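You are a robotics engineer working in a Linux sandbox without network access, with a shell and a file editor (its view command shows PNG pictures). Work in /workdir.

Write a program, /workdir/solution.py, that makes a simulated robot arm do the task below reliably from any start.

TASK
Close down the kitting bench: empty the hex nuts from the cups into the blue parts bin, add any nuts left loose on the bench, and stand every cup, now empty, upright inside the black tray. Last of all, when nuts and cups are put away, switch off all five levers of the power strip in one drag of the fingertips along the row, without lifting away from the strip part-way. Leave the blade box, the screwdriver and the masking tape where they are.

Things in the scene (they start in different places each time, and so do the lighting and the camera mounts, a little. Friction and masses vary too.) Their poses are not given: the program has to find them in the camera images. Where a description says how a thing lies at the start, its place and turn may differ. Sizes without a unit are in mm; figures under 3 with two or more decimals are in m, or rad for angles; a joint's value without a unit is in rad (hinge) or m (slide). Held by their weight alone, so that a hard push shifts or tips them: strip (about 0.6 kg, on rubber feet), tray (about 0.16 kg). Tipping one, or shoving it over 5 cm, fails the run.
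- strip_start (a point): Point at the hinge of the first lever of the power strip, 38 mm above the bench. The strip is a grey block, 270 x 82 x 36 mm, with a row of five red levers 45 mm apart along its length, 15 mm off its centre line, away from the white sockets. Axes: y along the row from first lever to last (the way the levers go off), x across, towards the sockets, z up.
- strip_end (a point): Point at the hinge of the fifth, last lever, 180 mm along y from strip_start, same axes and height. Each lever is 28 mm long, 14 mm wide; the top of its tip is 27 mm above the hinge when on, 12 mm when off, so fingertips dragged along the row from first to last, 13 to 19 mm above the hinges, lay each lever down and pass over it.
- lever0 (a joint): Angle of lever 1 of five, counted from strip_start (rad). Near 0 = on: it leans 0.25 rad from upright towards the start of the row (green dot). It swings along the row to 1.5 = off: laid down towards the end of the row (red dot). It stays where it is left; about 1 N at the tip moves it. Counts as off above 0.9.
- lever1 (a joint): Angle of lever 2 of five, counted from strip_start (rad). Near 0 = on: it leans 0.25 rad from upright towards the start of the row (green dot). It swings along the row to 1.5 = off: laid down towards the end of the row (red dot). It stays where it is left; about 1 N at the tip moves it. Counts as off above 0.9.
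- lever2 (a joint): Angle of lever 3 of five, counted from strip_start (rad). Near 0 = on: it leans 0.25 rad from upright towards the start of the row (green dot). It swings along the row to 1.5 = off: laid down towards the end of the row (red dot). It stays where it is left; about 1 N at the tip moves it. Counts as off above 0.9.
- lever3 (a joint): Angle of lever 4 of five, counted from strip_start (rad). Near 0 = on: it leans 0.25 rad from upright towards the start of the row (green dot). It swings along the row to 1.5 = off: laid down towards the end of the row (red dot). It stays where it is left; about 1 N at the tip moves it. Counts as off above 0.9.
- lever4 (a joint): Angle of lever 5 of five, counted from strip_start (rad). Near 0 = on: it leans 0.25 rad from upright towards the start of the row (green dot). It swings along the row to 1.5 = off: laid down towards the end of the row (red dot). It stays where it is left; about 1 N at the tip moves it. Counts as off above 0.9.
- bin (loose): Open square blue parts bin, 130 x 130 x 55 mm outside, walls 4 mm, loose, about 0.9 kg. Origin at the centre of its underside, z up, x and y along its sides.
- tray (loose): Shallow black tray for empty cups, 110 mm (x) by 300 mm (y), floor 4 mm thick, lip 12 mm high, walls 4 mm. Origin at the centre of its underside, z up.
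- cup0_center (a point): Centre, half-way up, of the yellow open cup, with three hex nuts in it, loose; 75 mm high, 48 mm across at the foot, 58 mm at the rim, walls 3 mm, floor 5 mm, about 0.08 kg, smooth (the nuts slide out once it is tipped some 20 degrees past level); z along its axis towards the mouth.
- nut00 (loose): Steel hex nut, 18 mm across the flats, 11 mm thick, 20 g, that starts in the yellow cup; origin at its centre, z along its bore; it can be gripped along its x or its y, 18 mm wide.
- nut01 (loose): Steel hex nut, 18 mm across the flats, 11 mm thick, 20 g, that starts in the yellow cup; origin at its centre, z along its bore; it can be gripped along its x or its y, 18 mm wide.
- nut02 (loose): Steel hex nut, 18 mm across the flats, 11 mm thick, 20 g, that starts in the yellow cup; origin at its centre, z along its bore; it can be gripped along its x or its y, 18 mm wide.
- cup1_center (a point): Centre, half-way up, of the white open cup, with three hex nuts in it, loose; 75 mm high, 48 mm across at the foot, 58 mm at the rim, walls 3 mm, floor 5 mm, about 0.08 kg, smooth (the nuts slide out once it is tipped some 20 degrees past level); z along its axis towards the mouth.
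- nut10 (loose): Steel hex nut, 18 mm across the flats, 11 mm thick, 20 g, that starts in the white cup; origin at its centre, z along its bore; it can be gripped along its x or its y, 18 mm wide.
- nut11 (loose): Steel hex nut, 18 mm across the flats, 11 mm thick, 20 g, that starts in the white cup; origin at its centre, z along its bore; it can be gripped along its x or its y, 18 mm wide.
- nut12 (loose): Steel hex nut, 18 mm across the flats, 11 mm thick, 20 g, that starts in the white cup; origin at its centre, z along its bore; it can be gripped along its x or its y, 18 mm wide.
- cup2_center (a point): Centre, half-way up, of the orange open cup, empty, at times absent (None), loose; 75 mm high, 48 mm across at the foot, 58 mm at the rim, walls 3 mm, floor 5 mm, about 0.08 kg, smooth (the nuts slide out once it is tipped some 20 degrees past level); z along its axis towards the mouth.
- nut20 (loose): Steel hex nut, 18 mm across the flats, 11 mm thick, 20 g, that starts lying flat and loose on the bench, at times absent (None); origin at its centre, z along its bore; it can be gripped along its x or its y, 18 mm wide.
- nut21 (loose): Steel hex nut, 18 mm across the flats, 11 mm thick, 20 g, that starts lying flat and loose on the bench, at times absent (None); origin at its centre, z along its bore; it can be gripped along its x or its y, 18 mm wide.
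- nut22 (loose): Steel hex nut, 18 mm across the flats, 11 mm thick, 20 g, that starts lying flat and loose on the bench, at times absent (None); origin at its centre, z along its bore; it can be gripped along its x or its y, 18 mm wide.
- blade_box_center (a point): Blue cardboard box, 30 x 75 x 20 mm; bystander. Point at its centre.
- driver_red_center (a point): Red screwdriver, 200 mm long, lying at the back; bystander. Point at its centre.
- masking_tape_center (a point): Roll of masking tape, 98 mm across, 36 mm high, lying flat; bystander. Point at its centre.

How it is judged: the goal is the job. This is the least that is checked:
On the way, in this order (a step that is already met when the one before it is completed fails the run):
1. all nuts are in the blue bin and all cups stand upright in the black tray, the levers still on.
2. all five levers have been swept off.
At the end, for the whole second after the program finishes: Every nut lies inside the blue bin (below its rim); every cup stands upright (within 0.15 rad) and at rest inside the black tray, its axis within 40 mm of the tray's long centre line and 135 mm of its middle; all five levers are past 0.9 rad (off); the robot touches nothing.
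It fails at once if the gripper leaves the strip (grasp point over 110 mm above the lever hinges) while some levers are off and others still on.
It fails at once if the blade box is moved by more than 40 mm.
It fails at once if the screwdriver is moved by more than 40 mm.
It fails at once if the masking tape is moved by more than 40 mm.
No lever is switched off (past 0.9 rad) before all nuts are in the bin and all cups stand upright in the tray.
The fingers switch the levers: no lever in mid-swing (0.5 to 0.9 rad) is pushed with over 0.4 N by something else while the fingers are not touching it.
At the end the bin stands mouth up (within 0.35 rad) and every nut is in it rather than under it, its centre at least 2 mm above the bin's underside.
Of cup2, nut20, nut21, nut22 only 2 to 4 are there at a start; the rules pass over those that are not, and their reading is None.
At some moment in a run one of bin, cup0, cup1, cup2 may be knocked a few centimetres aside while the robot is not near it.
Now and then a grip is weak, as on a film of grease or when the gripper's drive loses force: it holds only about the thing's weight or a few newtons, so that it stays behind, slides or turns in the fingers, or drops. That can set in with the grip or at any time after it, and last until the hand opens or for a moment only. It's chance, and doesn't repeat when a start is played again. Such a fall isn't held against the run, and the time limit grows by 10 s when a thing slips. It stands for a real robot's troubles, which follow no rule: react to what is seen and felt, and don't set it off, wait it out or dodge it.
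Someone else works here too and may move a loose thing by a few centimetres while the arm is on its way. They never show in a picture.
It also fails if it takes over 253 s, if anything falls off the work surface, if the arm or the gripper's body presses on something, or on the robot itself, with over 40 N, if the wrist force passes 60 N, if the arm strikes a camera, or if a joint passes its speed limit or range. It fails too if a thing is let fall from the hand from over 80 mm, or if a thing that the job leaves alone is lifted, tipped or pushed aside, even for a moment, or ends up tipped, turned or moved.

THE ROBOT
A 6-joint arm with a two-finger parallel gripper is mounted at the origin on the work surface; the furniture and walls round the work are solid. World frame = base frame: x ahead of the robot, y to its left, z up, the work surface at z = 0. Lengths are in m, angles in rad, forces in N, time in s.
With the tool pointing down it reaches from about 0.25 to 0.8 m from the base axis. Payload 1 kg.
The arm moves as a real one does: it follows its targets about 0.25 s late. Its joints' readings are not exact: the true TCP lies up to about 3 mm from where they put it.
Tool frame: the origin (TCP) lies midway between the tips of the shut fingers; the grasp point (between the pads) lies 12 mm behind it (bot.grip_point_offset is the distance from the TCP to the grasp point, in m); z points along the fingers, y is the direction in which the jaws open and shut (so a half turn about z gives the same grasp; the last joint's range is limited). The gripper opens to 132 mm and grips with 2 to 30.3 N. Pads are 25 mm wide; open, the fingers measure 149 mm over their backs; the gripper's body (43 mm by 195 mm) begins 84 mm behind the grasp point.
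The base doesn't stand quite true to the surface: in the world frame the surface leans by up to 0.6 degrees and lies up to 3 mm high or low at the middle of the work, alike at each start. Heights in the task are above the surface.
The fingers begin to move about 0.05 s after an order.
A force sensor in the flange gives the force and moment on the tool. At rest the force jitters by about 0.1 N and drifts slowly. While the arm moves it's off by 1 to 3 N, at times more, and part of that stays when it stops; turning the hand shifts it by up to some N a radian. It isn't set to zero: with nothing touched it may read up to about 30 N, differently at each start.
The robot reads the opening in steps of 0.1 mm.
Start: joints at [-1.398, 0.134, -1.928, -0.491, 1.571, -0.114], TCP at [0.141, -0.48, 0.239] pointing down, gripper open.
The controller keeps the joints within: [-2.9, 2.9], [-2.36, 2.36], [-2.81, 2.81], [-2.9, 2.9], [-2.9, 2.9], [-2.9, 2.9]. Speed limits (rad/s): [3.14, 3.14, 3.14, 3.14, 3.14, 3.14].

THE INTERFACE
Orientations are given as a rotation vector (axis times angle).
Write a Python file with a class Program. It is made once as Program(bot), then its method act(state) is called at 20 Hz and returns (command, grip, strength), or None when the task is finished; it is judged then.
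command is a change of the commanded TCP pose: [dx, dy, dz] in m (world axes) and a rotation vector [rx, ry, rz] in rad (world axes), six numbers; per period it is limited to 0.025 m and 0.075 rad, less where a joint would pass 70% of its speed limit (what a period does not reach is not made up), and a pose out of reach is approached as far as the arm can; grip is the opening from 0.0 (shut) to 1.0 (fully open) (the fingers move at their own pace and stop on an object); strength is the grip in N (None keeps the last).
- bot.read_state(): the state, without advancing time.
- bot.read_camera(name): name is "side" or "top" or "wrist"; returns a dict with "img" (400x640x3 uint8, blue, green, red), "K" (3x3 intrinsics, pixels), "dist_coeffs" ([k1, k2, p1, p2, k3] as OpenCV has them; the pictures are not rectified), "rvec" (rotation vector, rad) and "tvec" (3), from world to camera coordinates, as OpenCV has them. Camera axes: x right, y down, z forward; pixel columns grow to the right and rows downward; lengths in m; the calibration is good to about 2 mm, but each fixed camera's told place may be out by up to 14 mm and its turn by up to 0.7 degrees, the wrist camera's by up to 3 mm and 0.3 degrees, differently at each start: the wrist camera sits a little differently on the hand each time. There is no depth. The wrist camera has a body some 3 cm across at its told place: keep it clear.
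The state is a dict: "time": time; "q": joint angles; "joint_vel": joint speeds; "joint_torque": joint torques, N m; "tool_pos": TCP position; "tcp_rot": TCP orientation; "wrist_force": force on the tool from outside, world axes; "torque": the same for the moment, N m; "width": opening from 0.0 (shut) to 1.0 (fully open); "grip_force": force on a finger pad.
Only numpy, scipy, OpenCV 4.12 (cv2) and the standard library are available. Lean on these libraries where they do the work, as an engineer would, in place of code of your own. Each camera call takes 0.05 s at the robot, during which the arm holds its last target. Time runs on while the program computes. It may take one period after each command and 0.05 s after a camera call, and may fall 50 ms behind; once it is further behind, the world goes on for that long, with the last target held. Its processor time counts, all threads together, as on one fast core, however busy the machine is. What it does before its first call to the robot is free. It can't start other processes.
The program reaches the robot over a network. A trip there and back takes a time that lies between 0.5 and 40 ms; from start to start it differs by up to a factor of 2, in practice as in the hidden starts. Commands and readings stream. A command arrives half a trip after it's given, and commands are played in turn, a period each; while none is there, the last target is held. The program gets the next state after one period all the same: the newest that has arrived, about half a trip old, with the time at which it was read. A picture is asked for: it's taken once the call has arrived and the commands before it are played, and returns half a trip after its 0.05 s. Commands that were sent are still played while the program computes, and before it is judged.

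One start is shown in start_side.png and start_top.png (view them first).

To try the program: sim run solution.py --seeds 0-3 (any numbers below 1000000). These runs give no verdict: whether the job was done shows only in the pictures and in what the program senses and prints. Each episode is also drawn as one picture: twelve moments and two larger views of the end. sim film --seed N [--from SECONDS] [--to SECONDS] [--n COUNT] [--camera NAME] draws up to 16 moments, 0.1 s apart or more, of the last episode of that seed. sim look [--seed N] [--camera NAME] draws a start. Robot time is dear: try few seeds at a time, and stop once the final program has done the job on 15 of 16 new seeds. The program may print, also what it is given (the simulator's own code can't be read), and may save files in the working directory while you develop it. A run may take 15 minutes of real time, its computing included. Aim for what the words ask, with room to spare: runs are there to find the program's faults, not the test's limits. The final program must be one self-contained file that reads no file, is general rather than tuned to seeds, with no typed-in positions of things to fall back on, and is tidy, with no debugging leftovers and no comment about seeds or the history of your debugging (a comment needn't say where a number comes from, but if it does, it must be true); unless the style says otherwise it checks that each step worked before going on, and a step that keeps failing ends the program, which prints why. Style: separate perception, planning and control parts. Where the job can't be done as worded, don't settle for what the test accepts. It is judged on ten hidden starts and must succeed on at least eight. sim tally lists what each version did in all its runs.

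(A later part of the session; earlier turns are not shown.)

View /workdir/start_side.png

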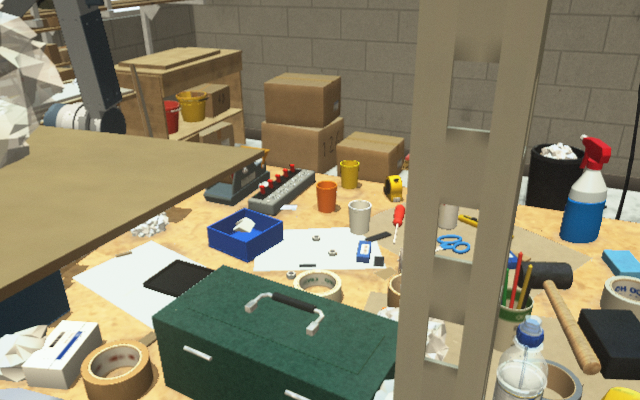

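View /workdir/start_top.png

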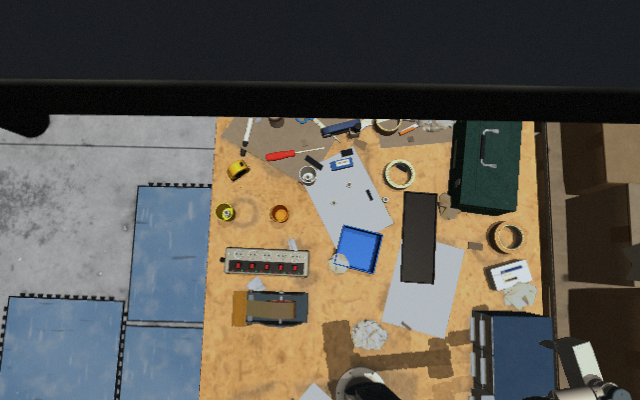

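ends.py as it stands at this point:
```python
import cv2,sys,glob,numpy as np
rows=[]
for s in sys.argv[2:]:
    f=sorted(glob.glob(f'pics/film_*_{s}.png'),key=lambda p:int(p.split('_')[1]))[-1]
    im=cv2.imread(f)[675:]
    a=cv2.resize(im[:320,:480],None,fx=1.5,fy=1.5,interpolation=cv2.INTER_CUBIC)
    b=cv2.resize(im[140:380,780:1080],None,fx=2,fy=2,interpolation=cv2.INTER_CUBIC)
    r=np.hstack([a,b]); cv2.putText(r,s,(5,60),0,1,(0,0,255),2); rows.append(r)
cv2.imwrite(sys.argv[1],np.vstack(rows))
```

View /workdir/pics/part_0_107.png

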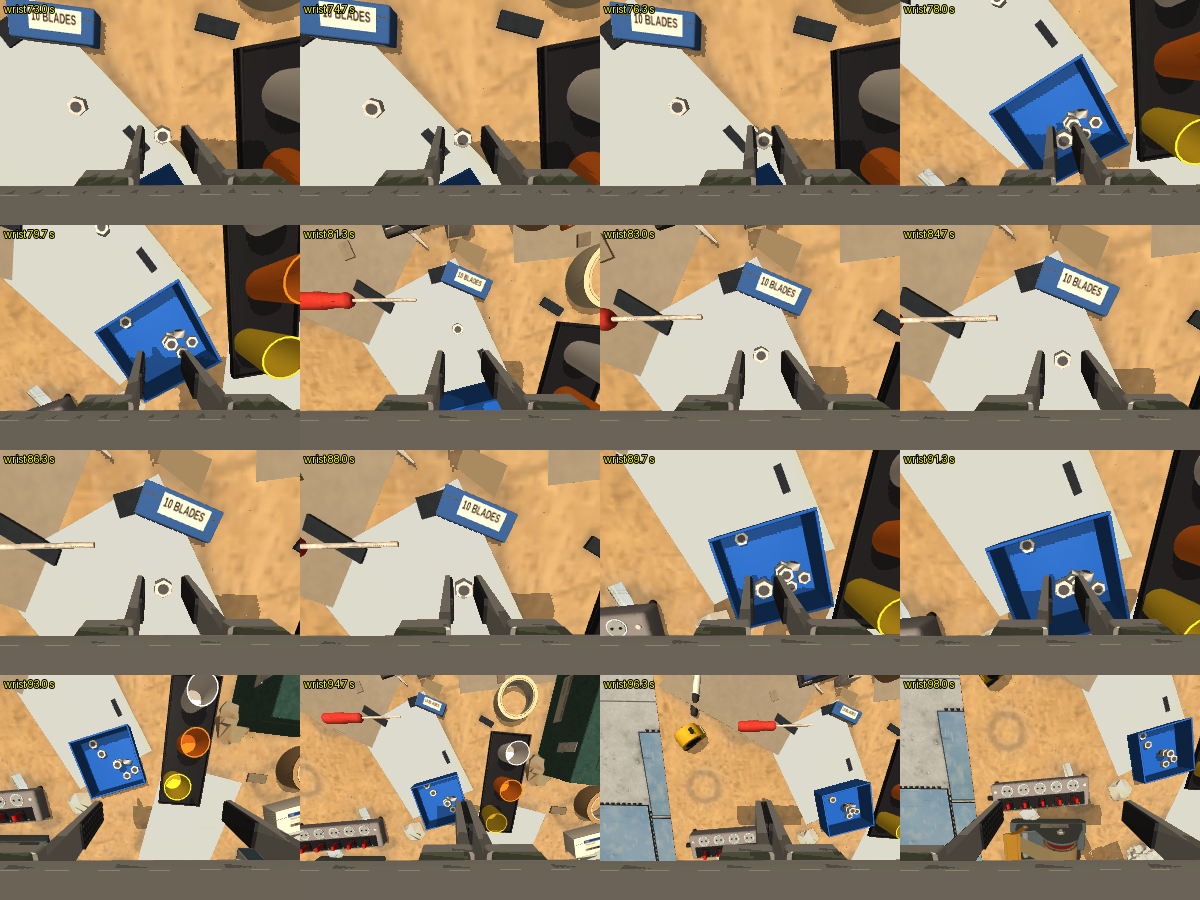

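```bash
cd /workdir && sim film --seed 107 --from 96 --to 99.8 --n 4 --camera wrist; ls -t pics | head -1; python3 -c "
import cv2,glob,os
f=max(glob.glob('pics/part_*_107.png'),key=os.path.getmtime);im=cv2.imread(f);print(im.shape)
cv2.imwrite('s0.png',cv2.resize(im,None,fx=1.6,fy=1.6,interpolation=cv2.INTER_CUBIC))"
```

View /workdir/s0.png

```bash
cd /workdir && sim run solution.py --seeds 108-115 > f2.txt 2>&1; cat f2.txt
```

```text
picture: /workdir/pics/part_1_107.png
part_1_107.png
(900, 1200, 3)
```

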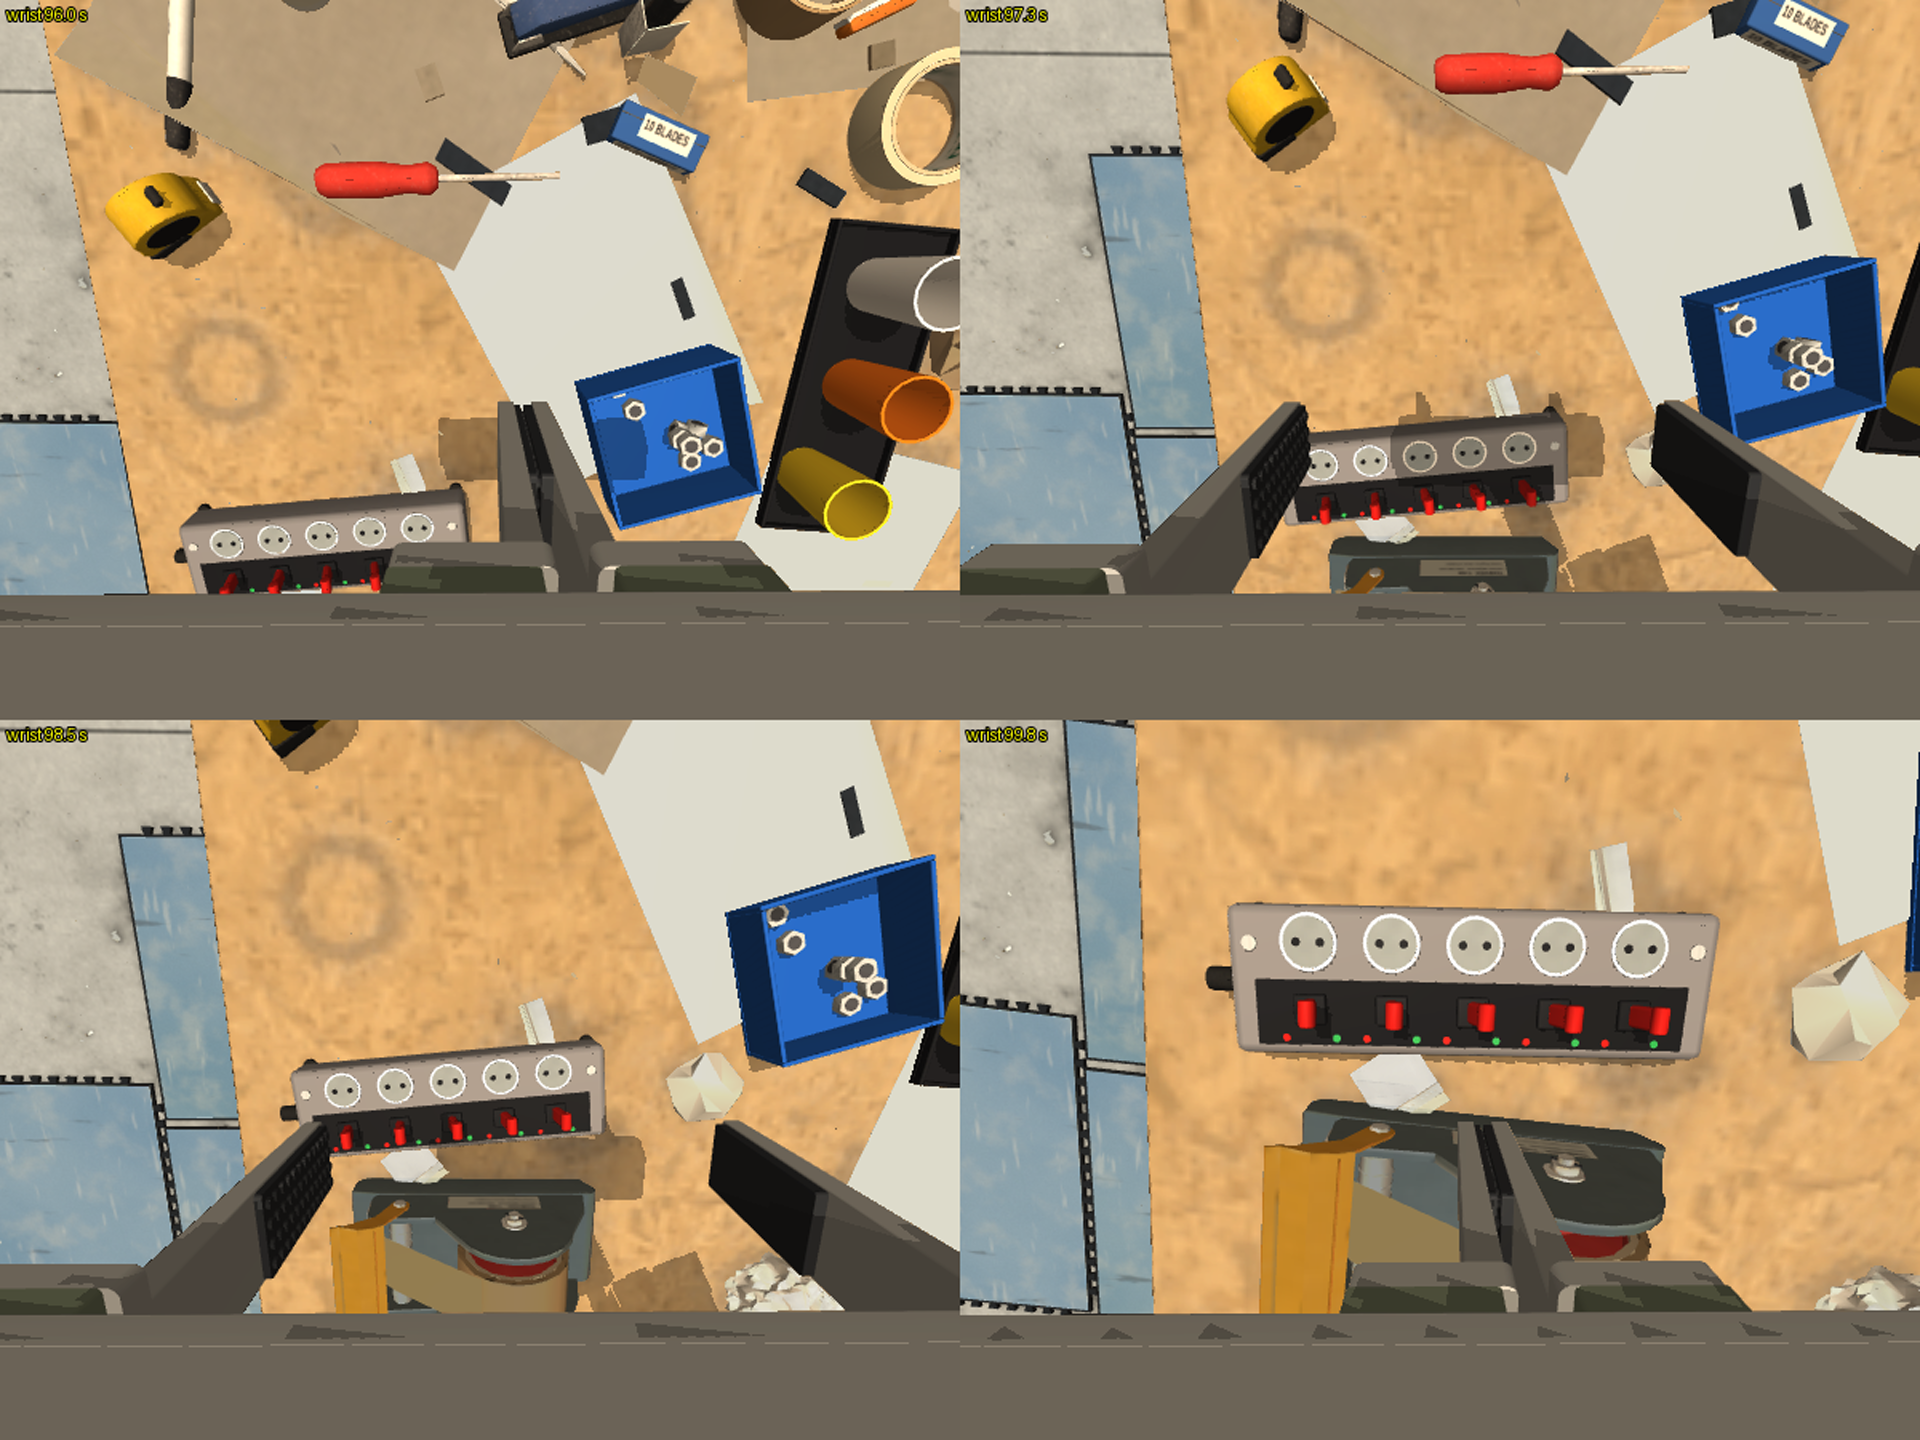

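```text
seed 108: ran (115.01 s, 2.69 s of it while the program computed)
  peaks (forces smoothed over 0.04 s; joint_speed as a share of its limit): {'wrist_N': 13.89, 'joint_speed': 0.48}; upsets: ['bin was moved 27 mm at 15.7 s', 'cup0 knocked at 54.0 s']
  printed:
       7.0 s  seen: cups yellow, white, orange; 1 loose nuts
      20.6 s  white cup is poured out
      30.8 s  white cup stands in the tray
      42.7 s  yellow cup is poured out
      52.9 s  yellow cup stands in the tray
      67.5 s  orange cup stands in the tray
      81.2 s  a loose nut is in the bin
      87.0 s  seen: cups yellow, white, orange; 0 loose nuts
     107.0 s  all five levers are off
     112.9 s  seen: cups yellow, white, orange; 0 loose nuts
     112.9 s  done
seed 109: ran (142.31 s, 2.97 s of it while the program computed)
  peaks (forces smoothed over 0.04 s; joint_speed as a share of its limit): {'wrist_N': 11.7, 'joint_speed': 0.46}
  printed:
       7.0 s  seen: cups yellow, white, orange; 3 loose nuts
      20.6 s  yellow cup is poured out
      30.4 s  yellow cup stands in the tray
      45.2 s  white cup is poured out
      54.7 s  white cup stands in the tray
      69.7 s  orange cup stands in the tray
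      84.3 s  a loose nut is in the bin
      96.3 s  a loose nut is in the bin
     108.2 s  a loose nut is in the bin
     114.3 s  seen: cups yellow, white, orange; 0 loose nuts
     134.1 s  all five levers are off
     140.0 s  seen: cups yellow, white, orange; 0 loose nuts
     140.0 s  done
seed 110: ran (125.22 s, 2.72 s of it while the program computed)
  peaks (forces smoothed over 0.04 s; joint_speed as a share of its limit): {'wrist_N': 10.48, 'joint_speed': 0.38}; upsets: ['cup1 knocked at 51.6 s']
  printed:
       7.1 s  seen: cups yellow, white, orange; 2 loose nuts
      19.5 s  yellow cup is poured out
      29.5 s  yellow cup stands in the tray
      40.9 s  white cup is poured out
      50.8 s  white cup stands in the tray
      64.4 s  orange cup stands in the tray
      78.5 s  a loose nut is in the bin
      91.4 s  a loose nut is in the bin
      97.3 s  seen: cups yellow, white, orange; 0 loose nuts
     117.1 s  all five levers are off
     123.0 s  seen: cups yellow, white, orange; 0 loose nuts
     123.0 s  done
seed 111: ran (125.55 s, 2.67 s of it while the program computed)
  peaks (forces smoothed over 0.04 s; joint_speed as a share of its limit): {'wrist_N': 10.03, 'joint_speed': 0.46}; upsets: ['bin knocked at 11.6 s']
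  printed:
       7.0 s  seen: cups yellow, white; 3 loose nuts
      20.8 s  white cup is poured out
      30.6 s  white cup stands in the tray
      42.4 s  yellow cup is poured out
      52.1 s  yellow cup stands in the tray
      65.7 s  a loose nut is in the bin
      79.3 s  a loose nut is in the bin
      92.0 s  a loose nut is in the bin
      97.8 s  seen: cups yellow, white; 0 loose nuts
     117.5 s  all five levers are off
     123.3 s  seen: cups yellow, white; 0 loose nuts
     123.3 s  done
seed 112: ran (110.57 s, 2.3 s of it while the program computed)
  peaks (forces smoothed over 0.04 s; joint_speed as a share of its limit): {'wrist_N': 11.24, 'joint_speed': 0.44}; upsets: ['bin knocked at 48.4 s']
  printed:
       7.0 s  seen: cups yellow, white; 2 loose nuts
      20.8 s  yellow cup is poured out
      30.8 s  yellow cup stands in the tray
      42.2 s  white cup is poured out
      52.1 s  white cup stands in the tray
      65.0 s  a loose nut is in the bin
      76.7 s  a loose nut is in the bin
      82.5 s  seen: cups yellow, white; 0 loose nuts
     102.5 s  all five levers are off
     108.4 s  seen: cups yellow, white; 0 loose nuts
     108.4 s  done
seed 113: ran (140.64 s, 2.38 s of it while the program computed)
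  peaks (forces smoothed over 0.04 s; joint_speed as a share of its limit): {'wrist_N': 11.88, 'joint_speed': 0.49}
  printed:
       7.1 s  seen: cups yellow, white, orange; 5 loose nuts
      19.6 s  yellow cup is poured out
      29.1 s  yellow cup stands in the tray
      41.2 s  white cup is poured out
      50.8 s  white cup stands in the tray
      65.0 s  orange cup stands in the tray
      78.2 s  a loose nut is in the bin
      91.5 s  a loose nut is in the bin
     104.9 s  a loose nut is in the bin
     106.2 s  what looked like a nut is only a mark on the bench
     107.0 s  what looked like a nut is only a mark on the bench
     112.9 s  seen: cups yellow, white, orange; 0 loose nuts
     132.6 s  all five levers are off
     138.4 s  seen: cups yellow, white, orange; 0 loose nuts
     138.4 s  done
seed 114: ran (113.12 s, 2.27 s of it while the program computed)
  peaks (forces smoothed over 0.04 s; joint_speed as a share of its limit): {'wrist_N': 16.27, 'joint_speed': 0.48}; upsets: ['bin knocked at 8.0 s']
  printed:
       7.2 s  seen: cups yellow, white; 2 loose nuts
      20.8 s  yellow cup is poured out
      30.7 s  yellow cup stands in the tray
      42.7 s  white cup is poured out
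      52.5 s  white cup stands in the tray
      67.2 s  a loose nut is in the bin
      79.1 s  a loose nut is in the bin
      85.1 s  seen: cups yellow, white; 0 loose nuts
     105.0 s  all five levers are off
     110.9 s  seen: cups yellow, white; 0 loose nuts
     110.9 s  done
seed 115: ran (130.86 s, 2.61 s of it while the program computed)
  peaks (forces smoothed over 0.04 s; joint_speed as a share of its limit): {'wrist_N': 11.32, 'joint_speed': 0.48}; upsets: ['bin knocked at 30.7 s']
  printed:
       7.1 s  seen: cups yellow, white, orange; 4 loose nuts
      19.5 s  white cup is poured out
      29.1 s  white cup stands in the tray
      41.8 s  yellow cup is poured out
      51.6 s  yellow cup stands in the tray
      67.1 s  orange cup stands in the tray
      81.3 s  a loose nut is in the bin
      94.5 s  a loose nut is in the bin
      96.4 s  what looked like a nut is only a mark on the bench
      97.2 s  what looked like a nut is only a mark on the bench
     103.2 s  seen: cups yellow, white, orange; 0 loose nuts
     122.9 s  all five levers are off
     128.7 s  seen: cups yellow, white, orange; 0 loose nuts
     128.7 s  done
seed 108 drawn, picture: /workdir/pics/film_83_108.png
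seed 109 drawn, picture: /workdir/pics/film_83_109.png
seed 110 drawn, picture: /workdir/pics/film_83_110.png
seed 111 drawn, picture: /workdir/pics/film_83_111.png
seed 112 drawn, picture: /workdir/pics/film_83_112.png
seed 113 drawn, picture: /workdir/pics/film_83_113.png
seed 114 drawn, picture: /workdir/pics/film_83_114.png
seed 115 drawn, picture: /workdir/pics/film_83_115.png
8 run
```

```bash
cd /workdir && python3 ends.py s0.png 108 109 110 111; python3 ends.py s1.png 112 113 114 115; sim tally | tail -2
```

View /workdir/s0.png

View /workdir/s1.png

```text
version 17, dev.py: 8 runs, on seeds 33,40-46; peak wrist force 12 N, highest fall 52 mm, largest shift of a thing to be left alone 0 mm
version 18, solution.py as it stands: 16 runs, on seeds 100-115; peak wrist force 20 N, highest fall 48 mm, largest shift of a thing to be left alone 0 mm
```

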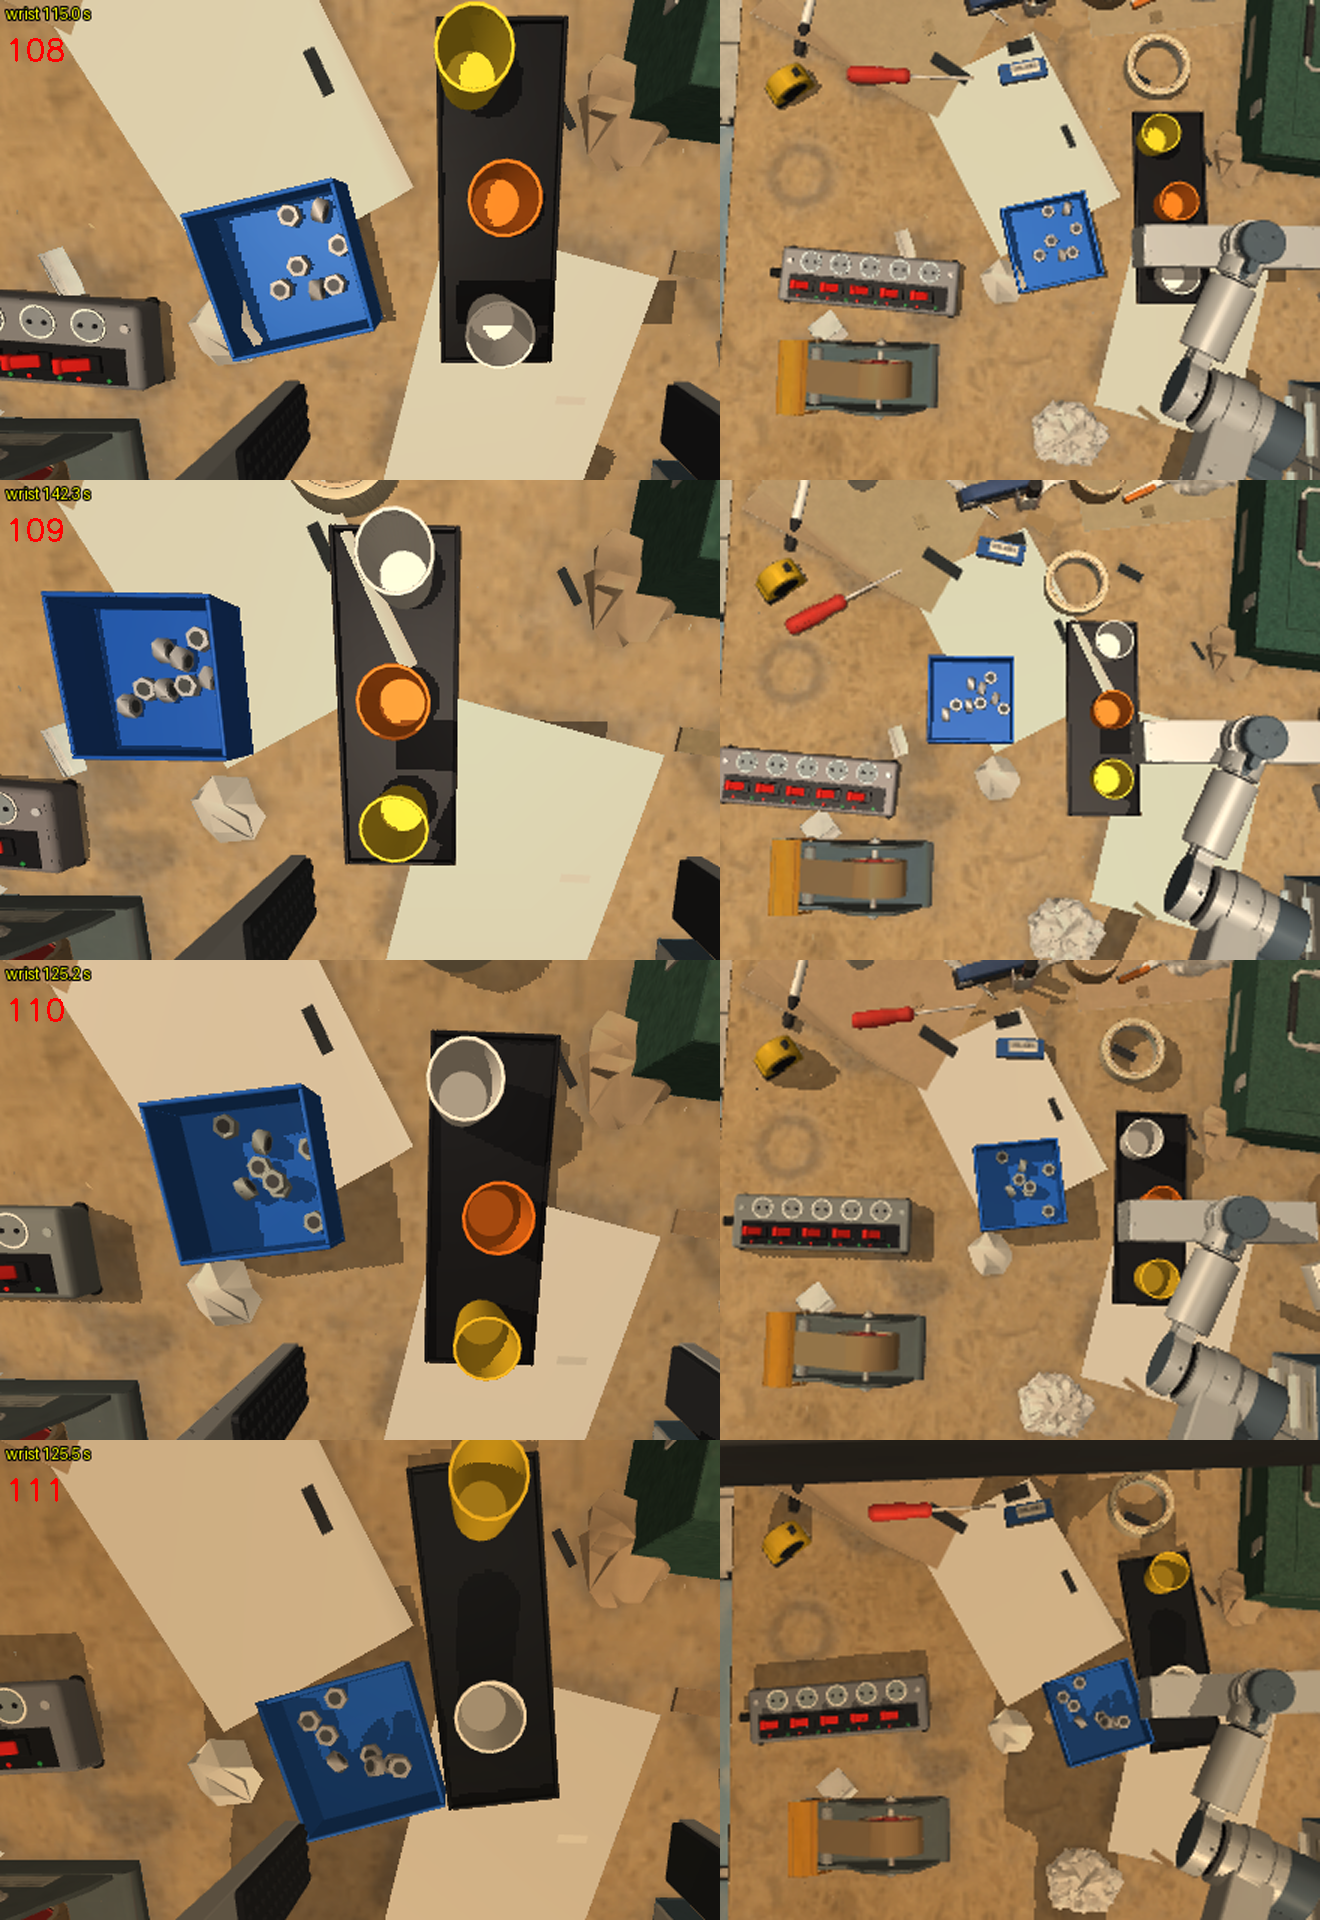

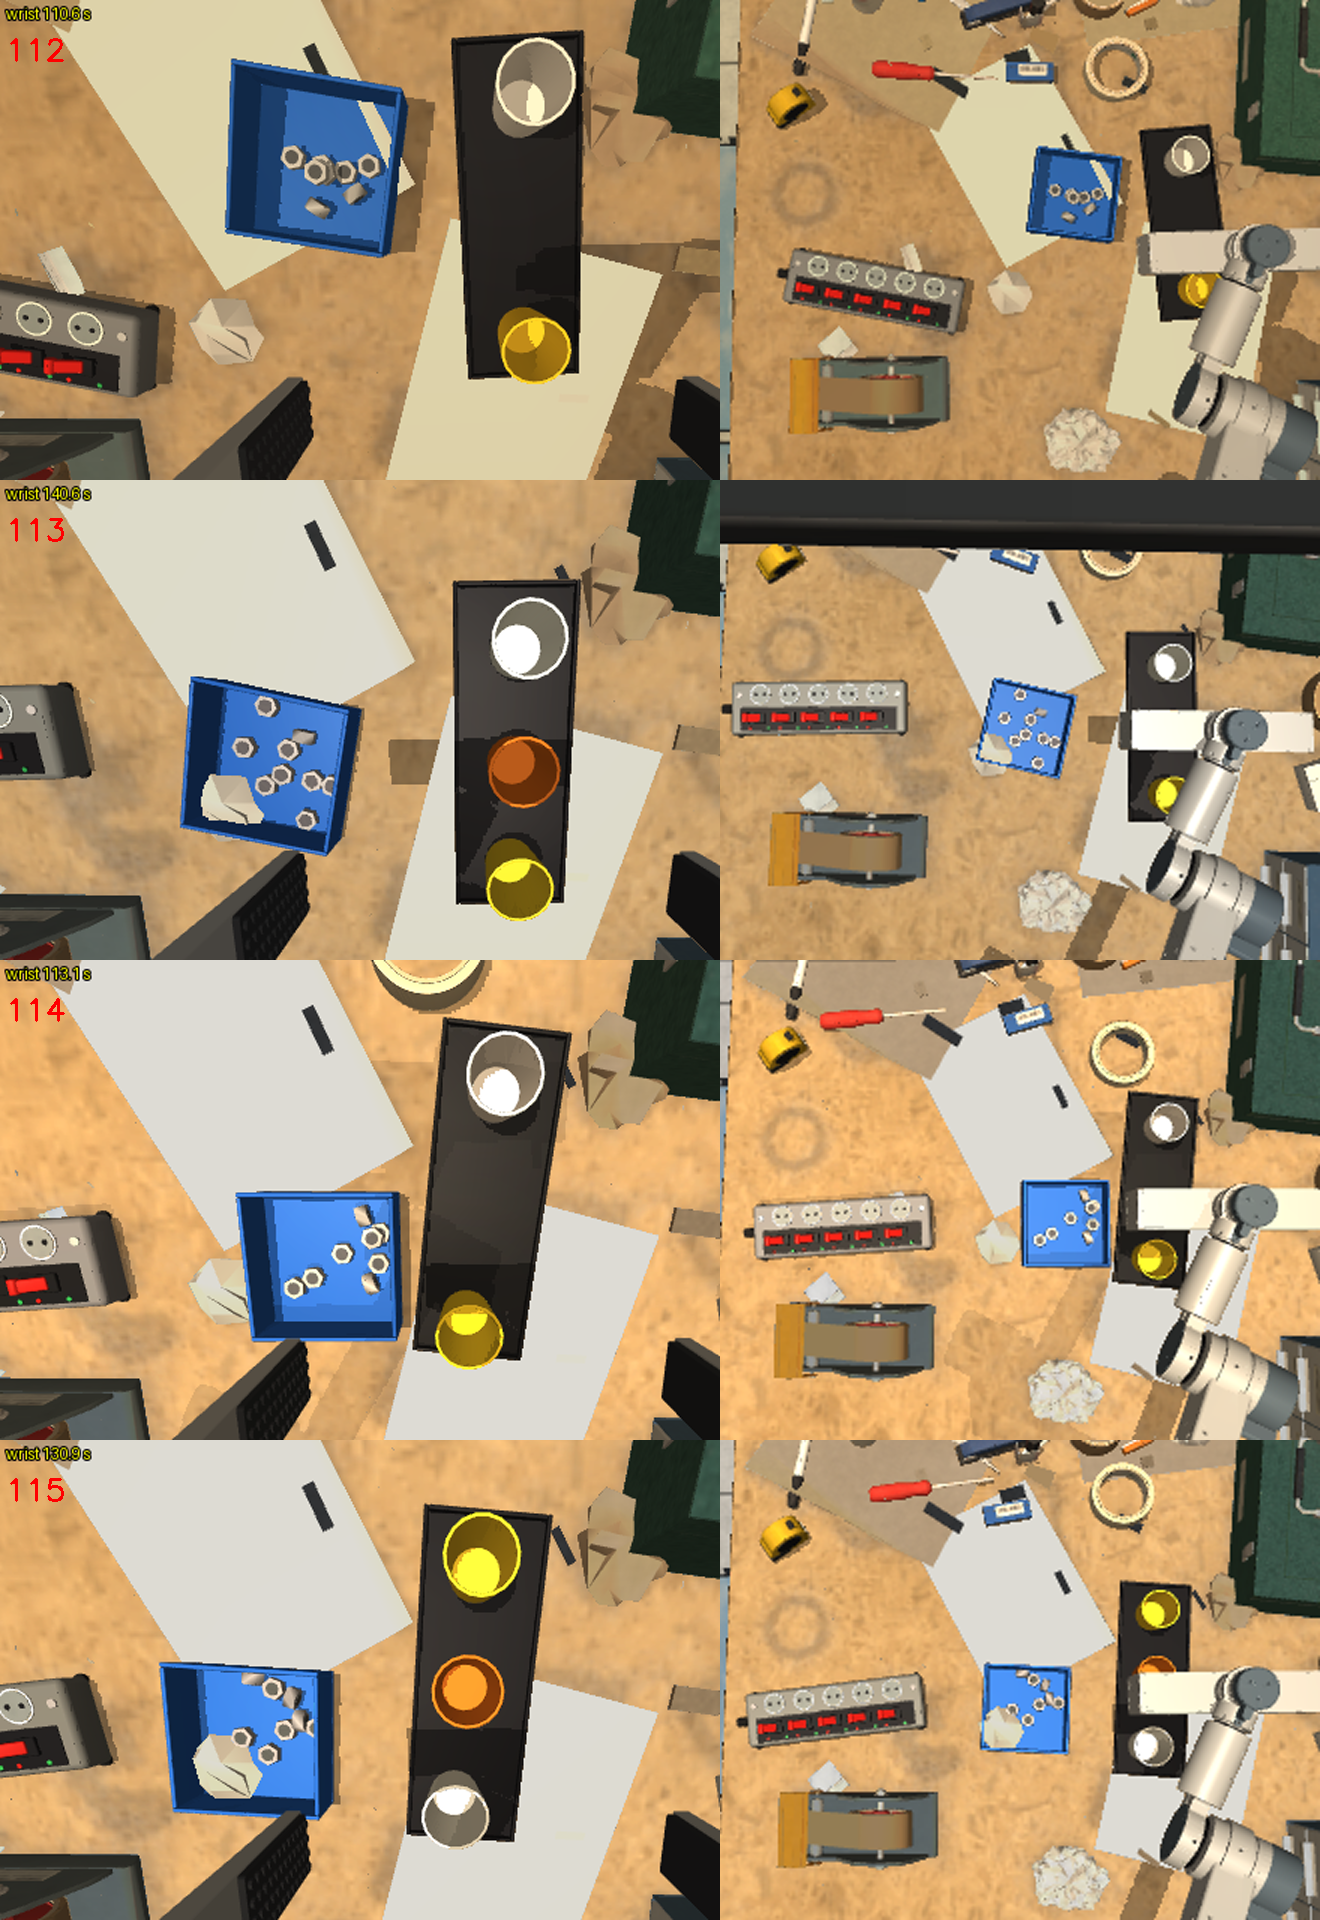

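```bash
cd /workdir && sim film --seed 109 --from 109.3 --to 114 --n 4 --camera wrist; sim film --seed 104 --from 81 --to 85.7 --n 4 --camera wrist; sim film --seed 105 --from 108 --to 112.6 --n 4 --camera wrist; python3 - <<'EOF'
import cv2,glob,os,numpy as np
rows=[]
for s in (109,104,105):
    im=cv2.imread(max(glob.glob(f'pics/part_*_{s}.png'),key=os.path.getmtime)); r=[]
    for y in (0,450):
        for x in (0,600):
            t=im[y:y+450,x:x+600]; f=t.astype(int)
            m=((f[...,0]-f[...,2]>50)&(f[...,2]<90)&(f[...,0]>f[...,1]*1.35)).astype(np.uint8)
            n,l,st,c=cv2.connectedComponentsWithStats(m); k=1+st[1:,4].argmax()
            p=cv2.getRectSubPix(t,(150,150),tuple(map(float,c[k])))
            r.append(cv2.resize(p,None,fx=3,fy=3,interpolation=cv2.INTER_CUBIC))
    rows.append(np.hstack(r))
cv2.imwrite('s0.png',np.vstack(rows))
EOF
```

View /workdir/s0.png

```text
picture: /workdir/pics/part_2_109.png
picture: /workdir/pics/part_3_104.png
picture: /workdir/pics/part_4_105.png
```

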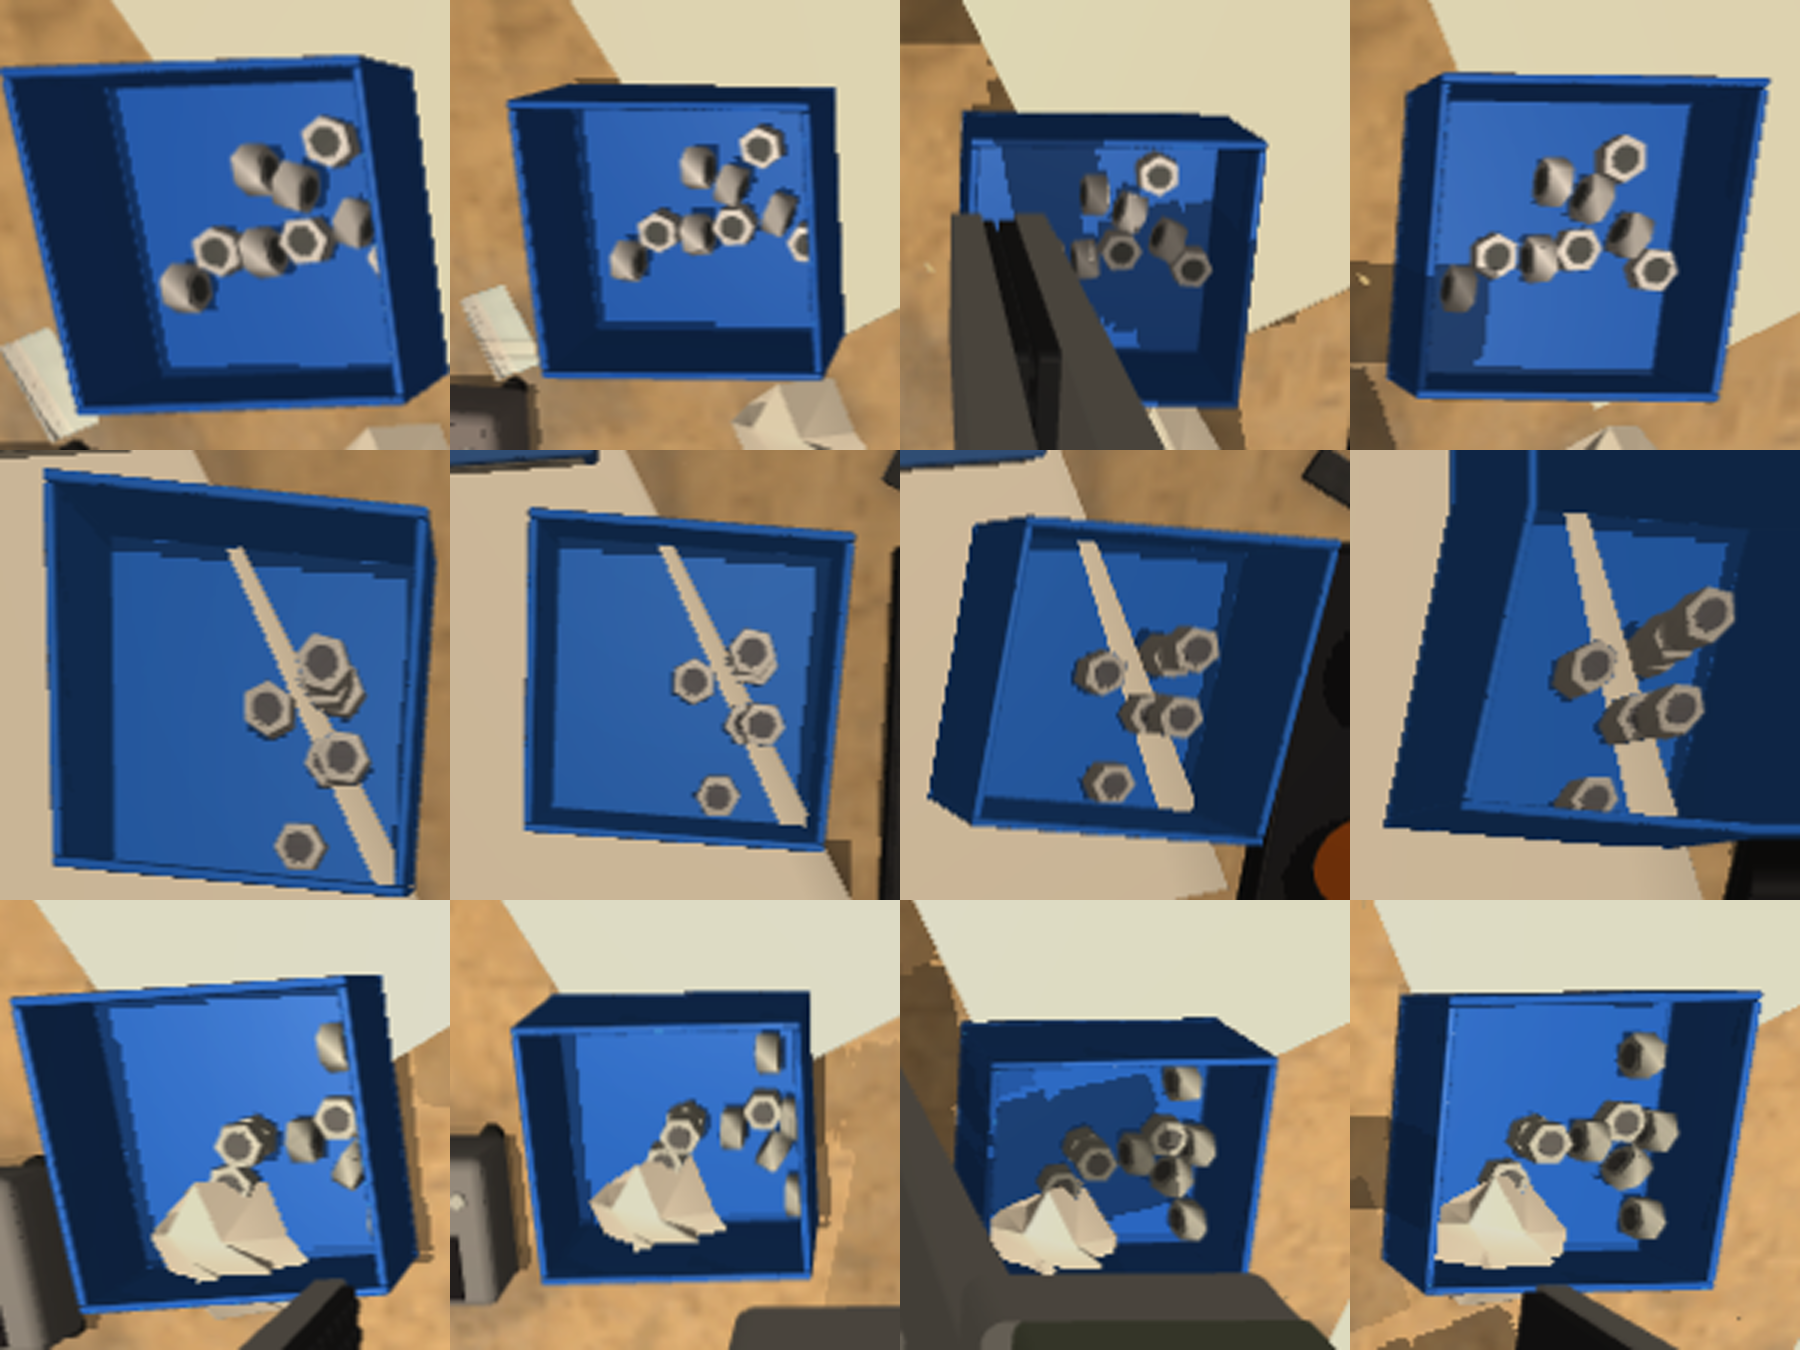

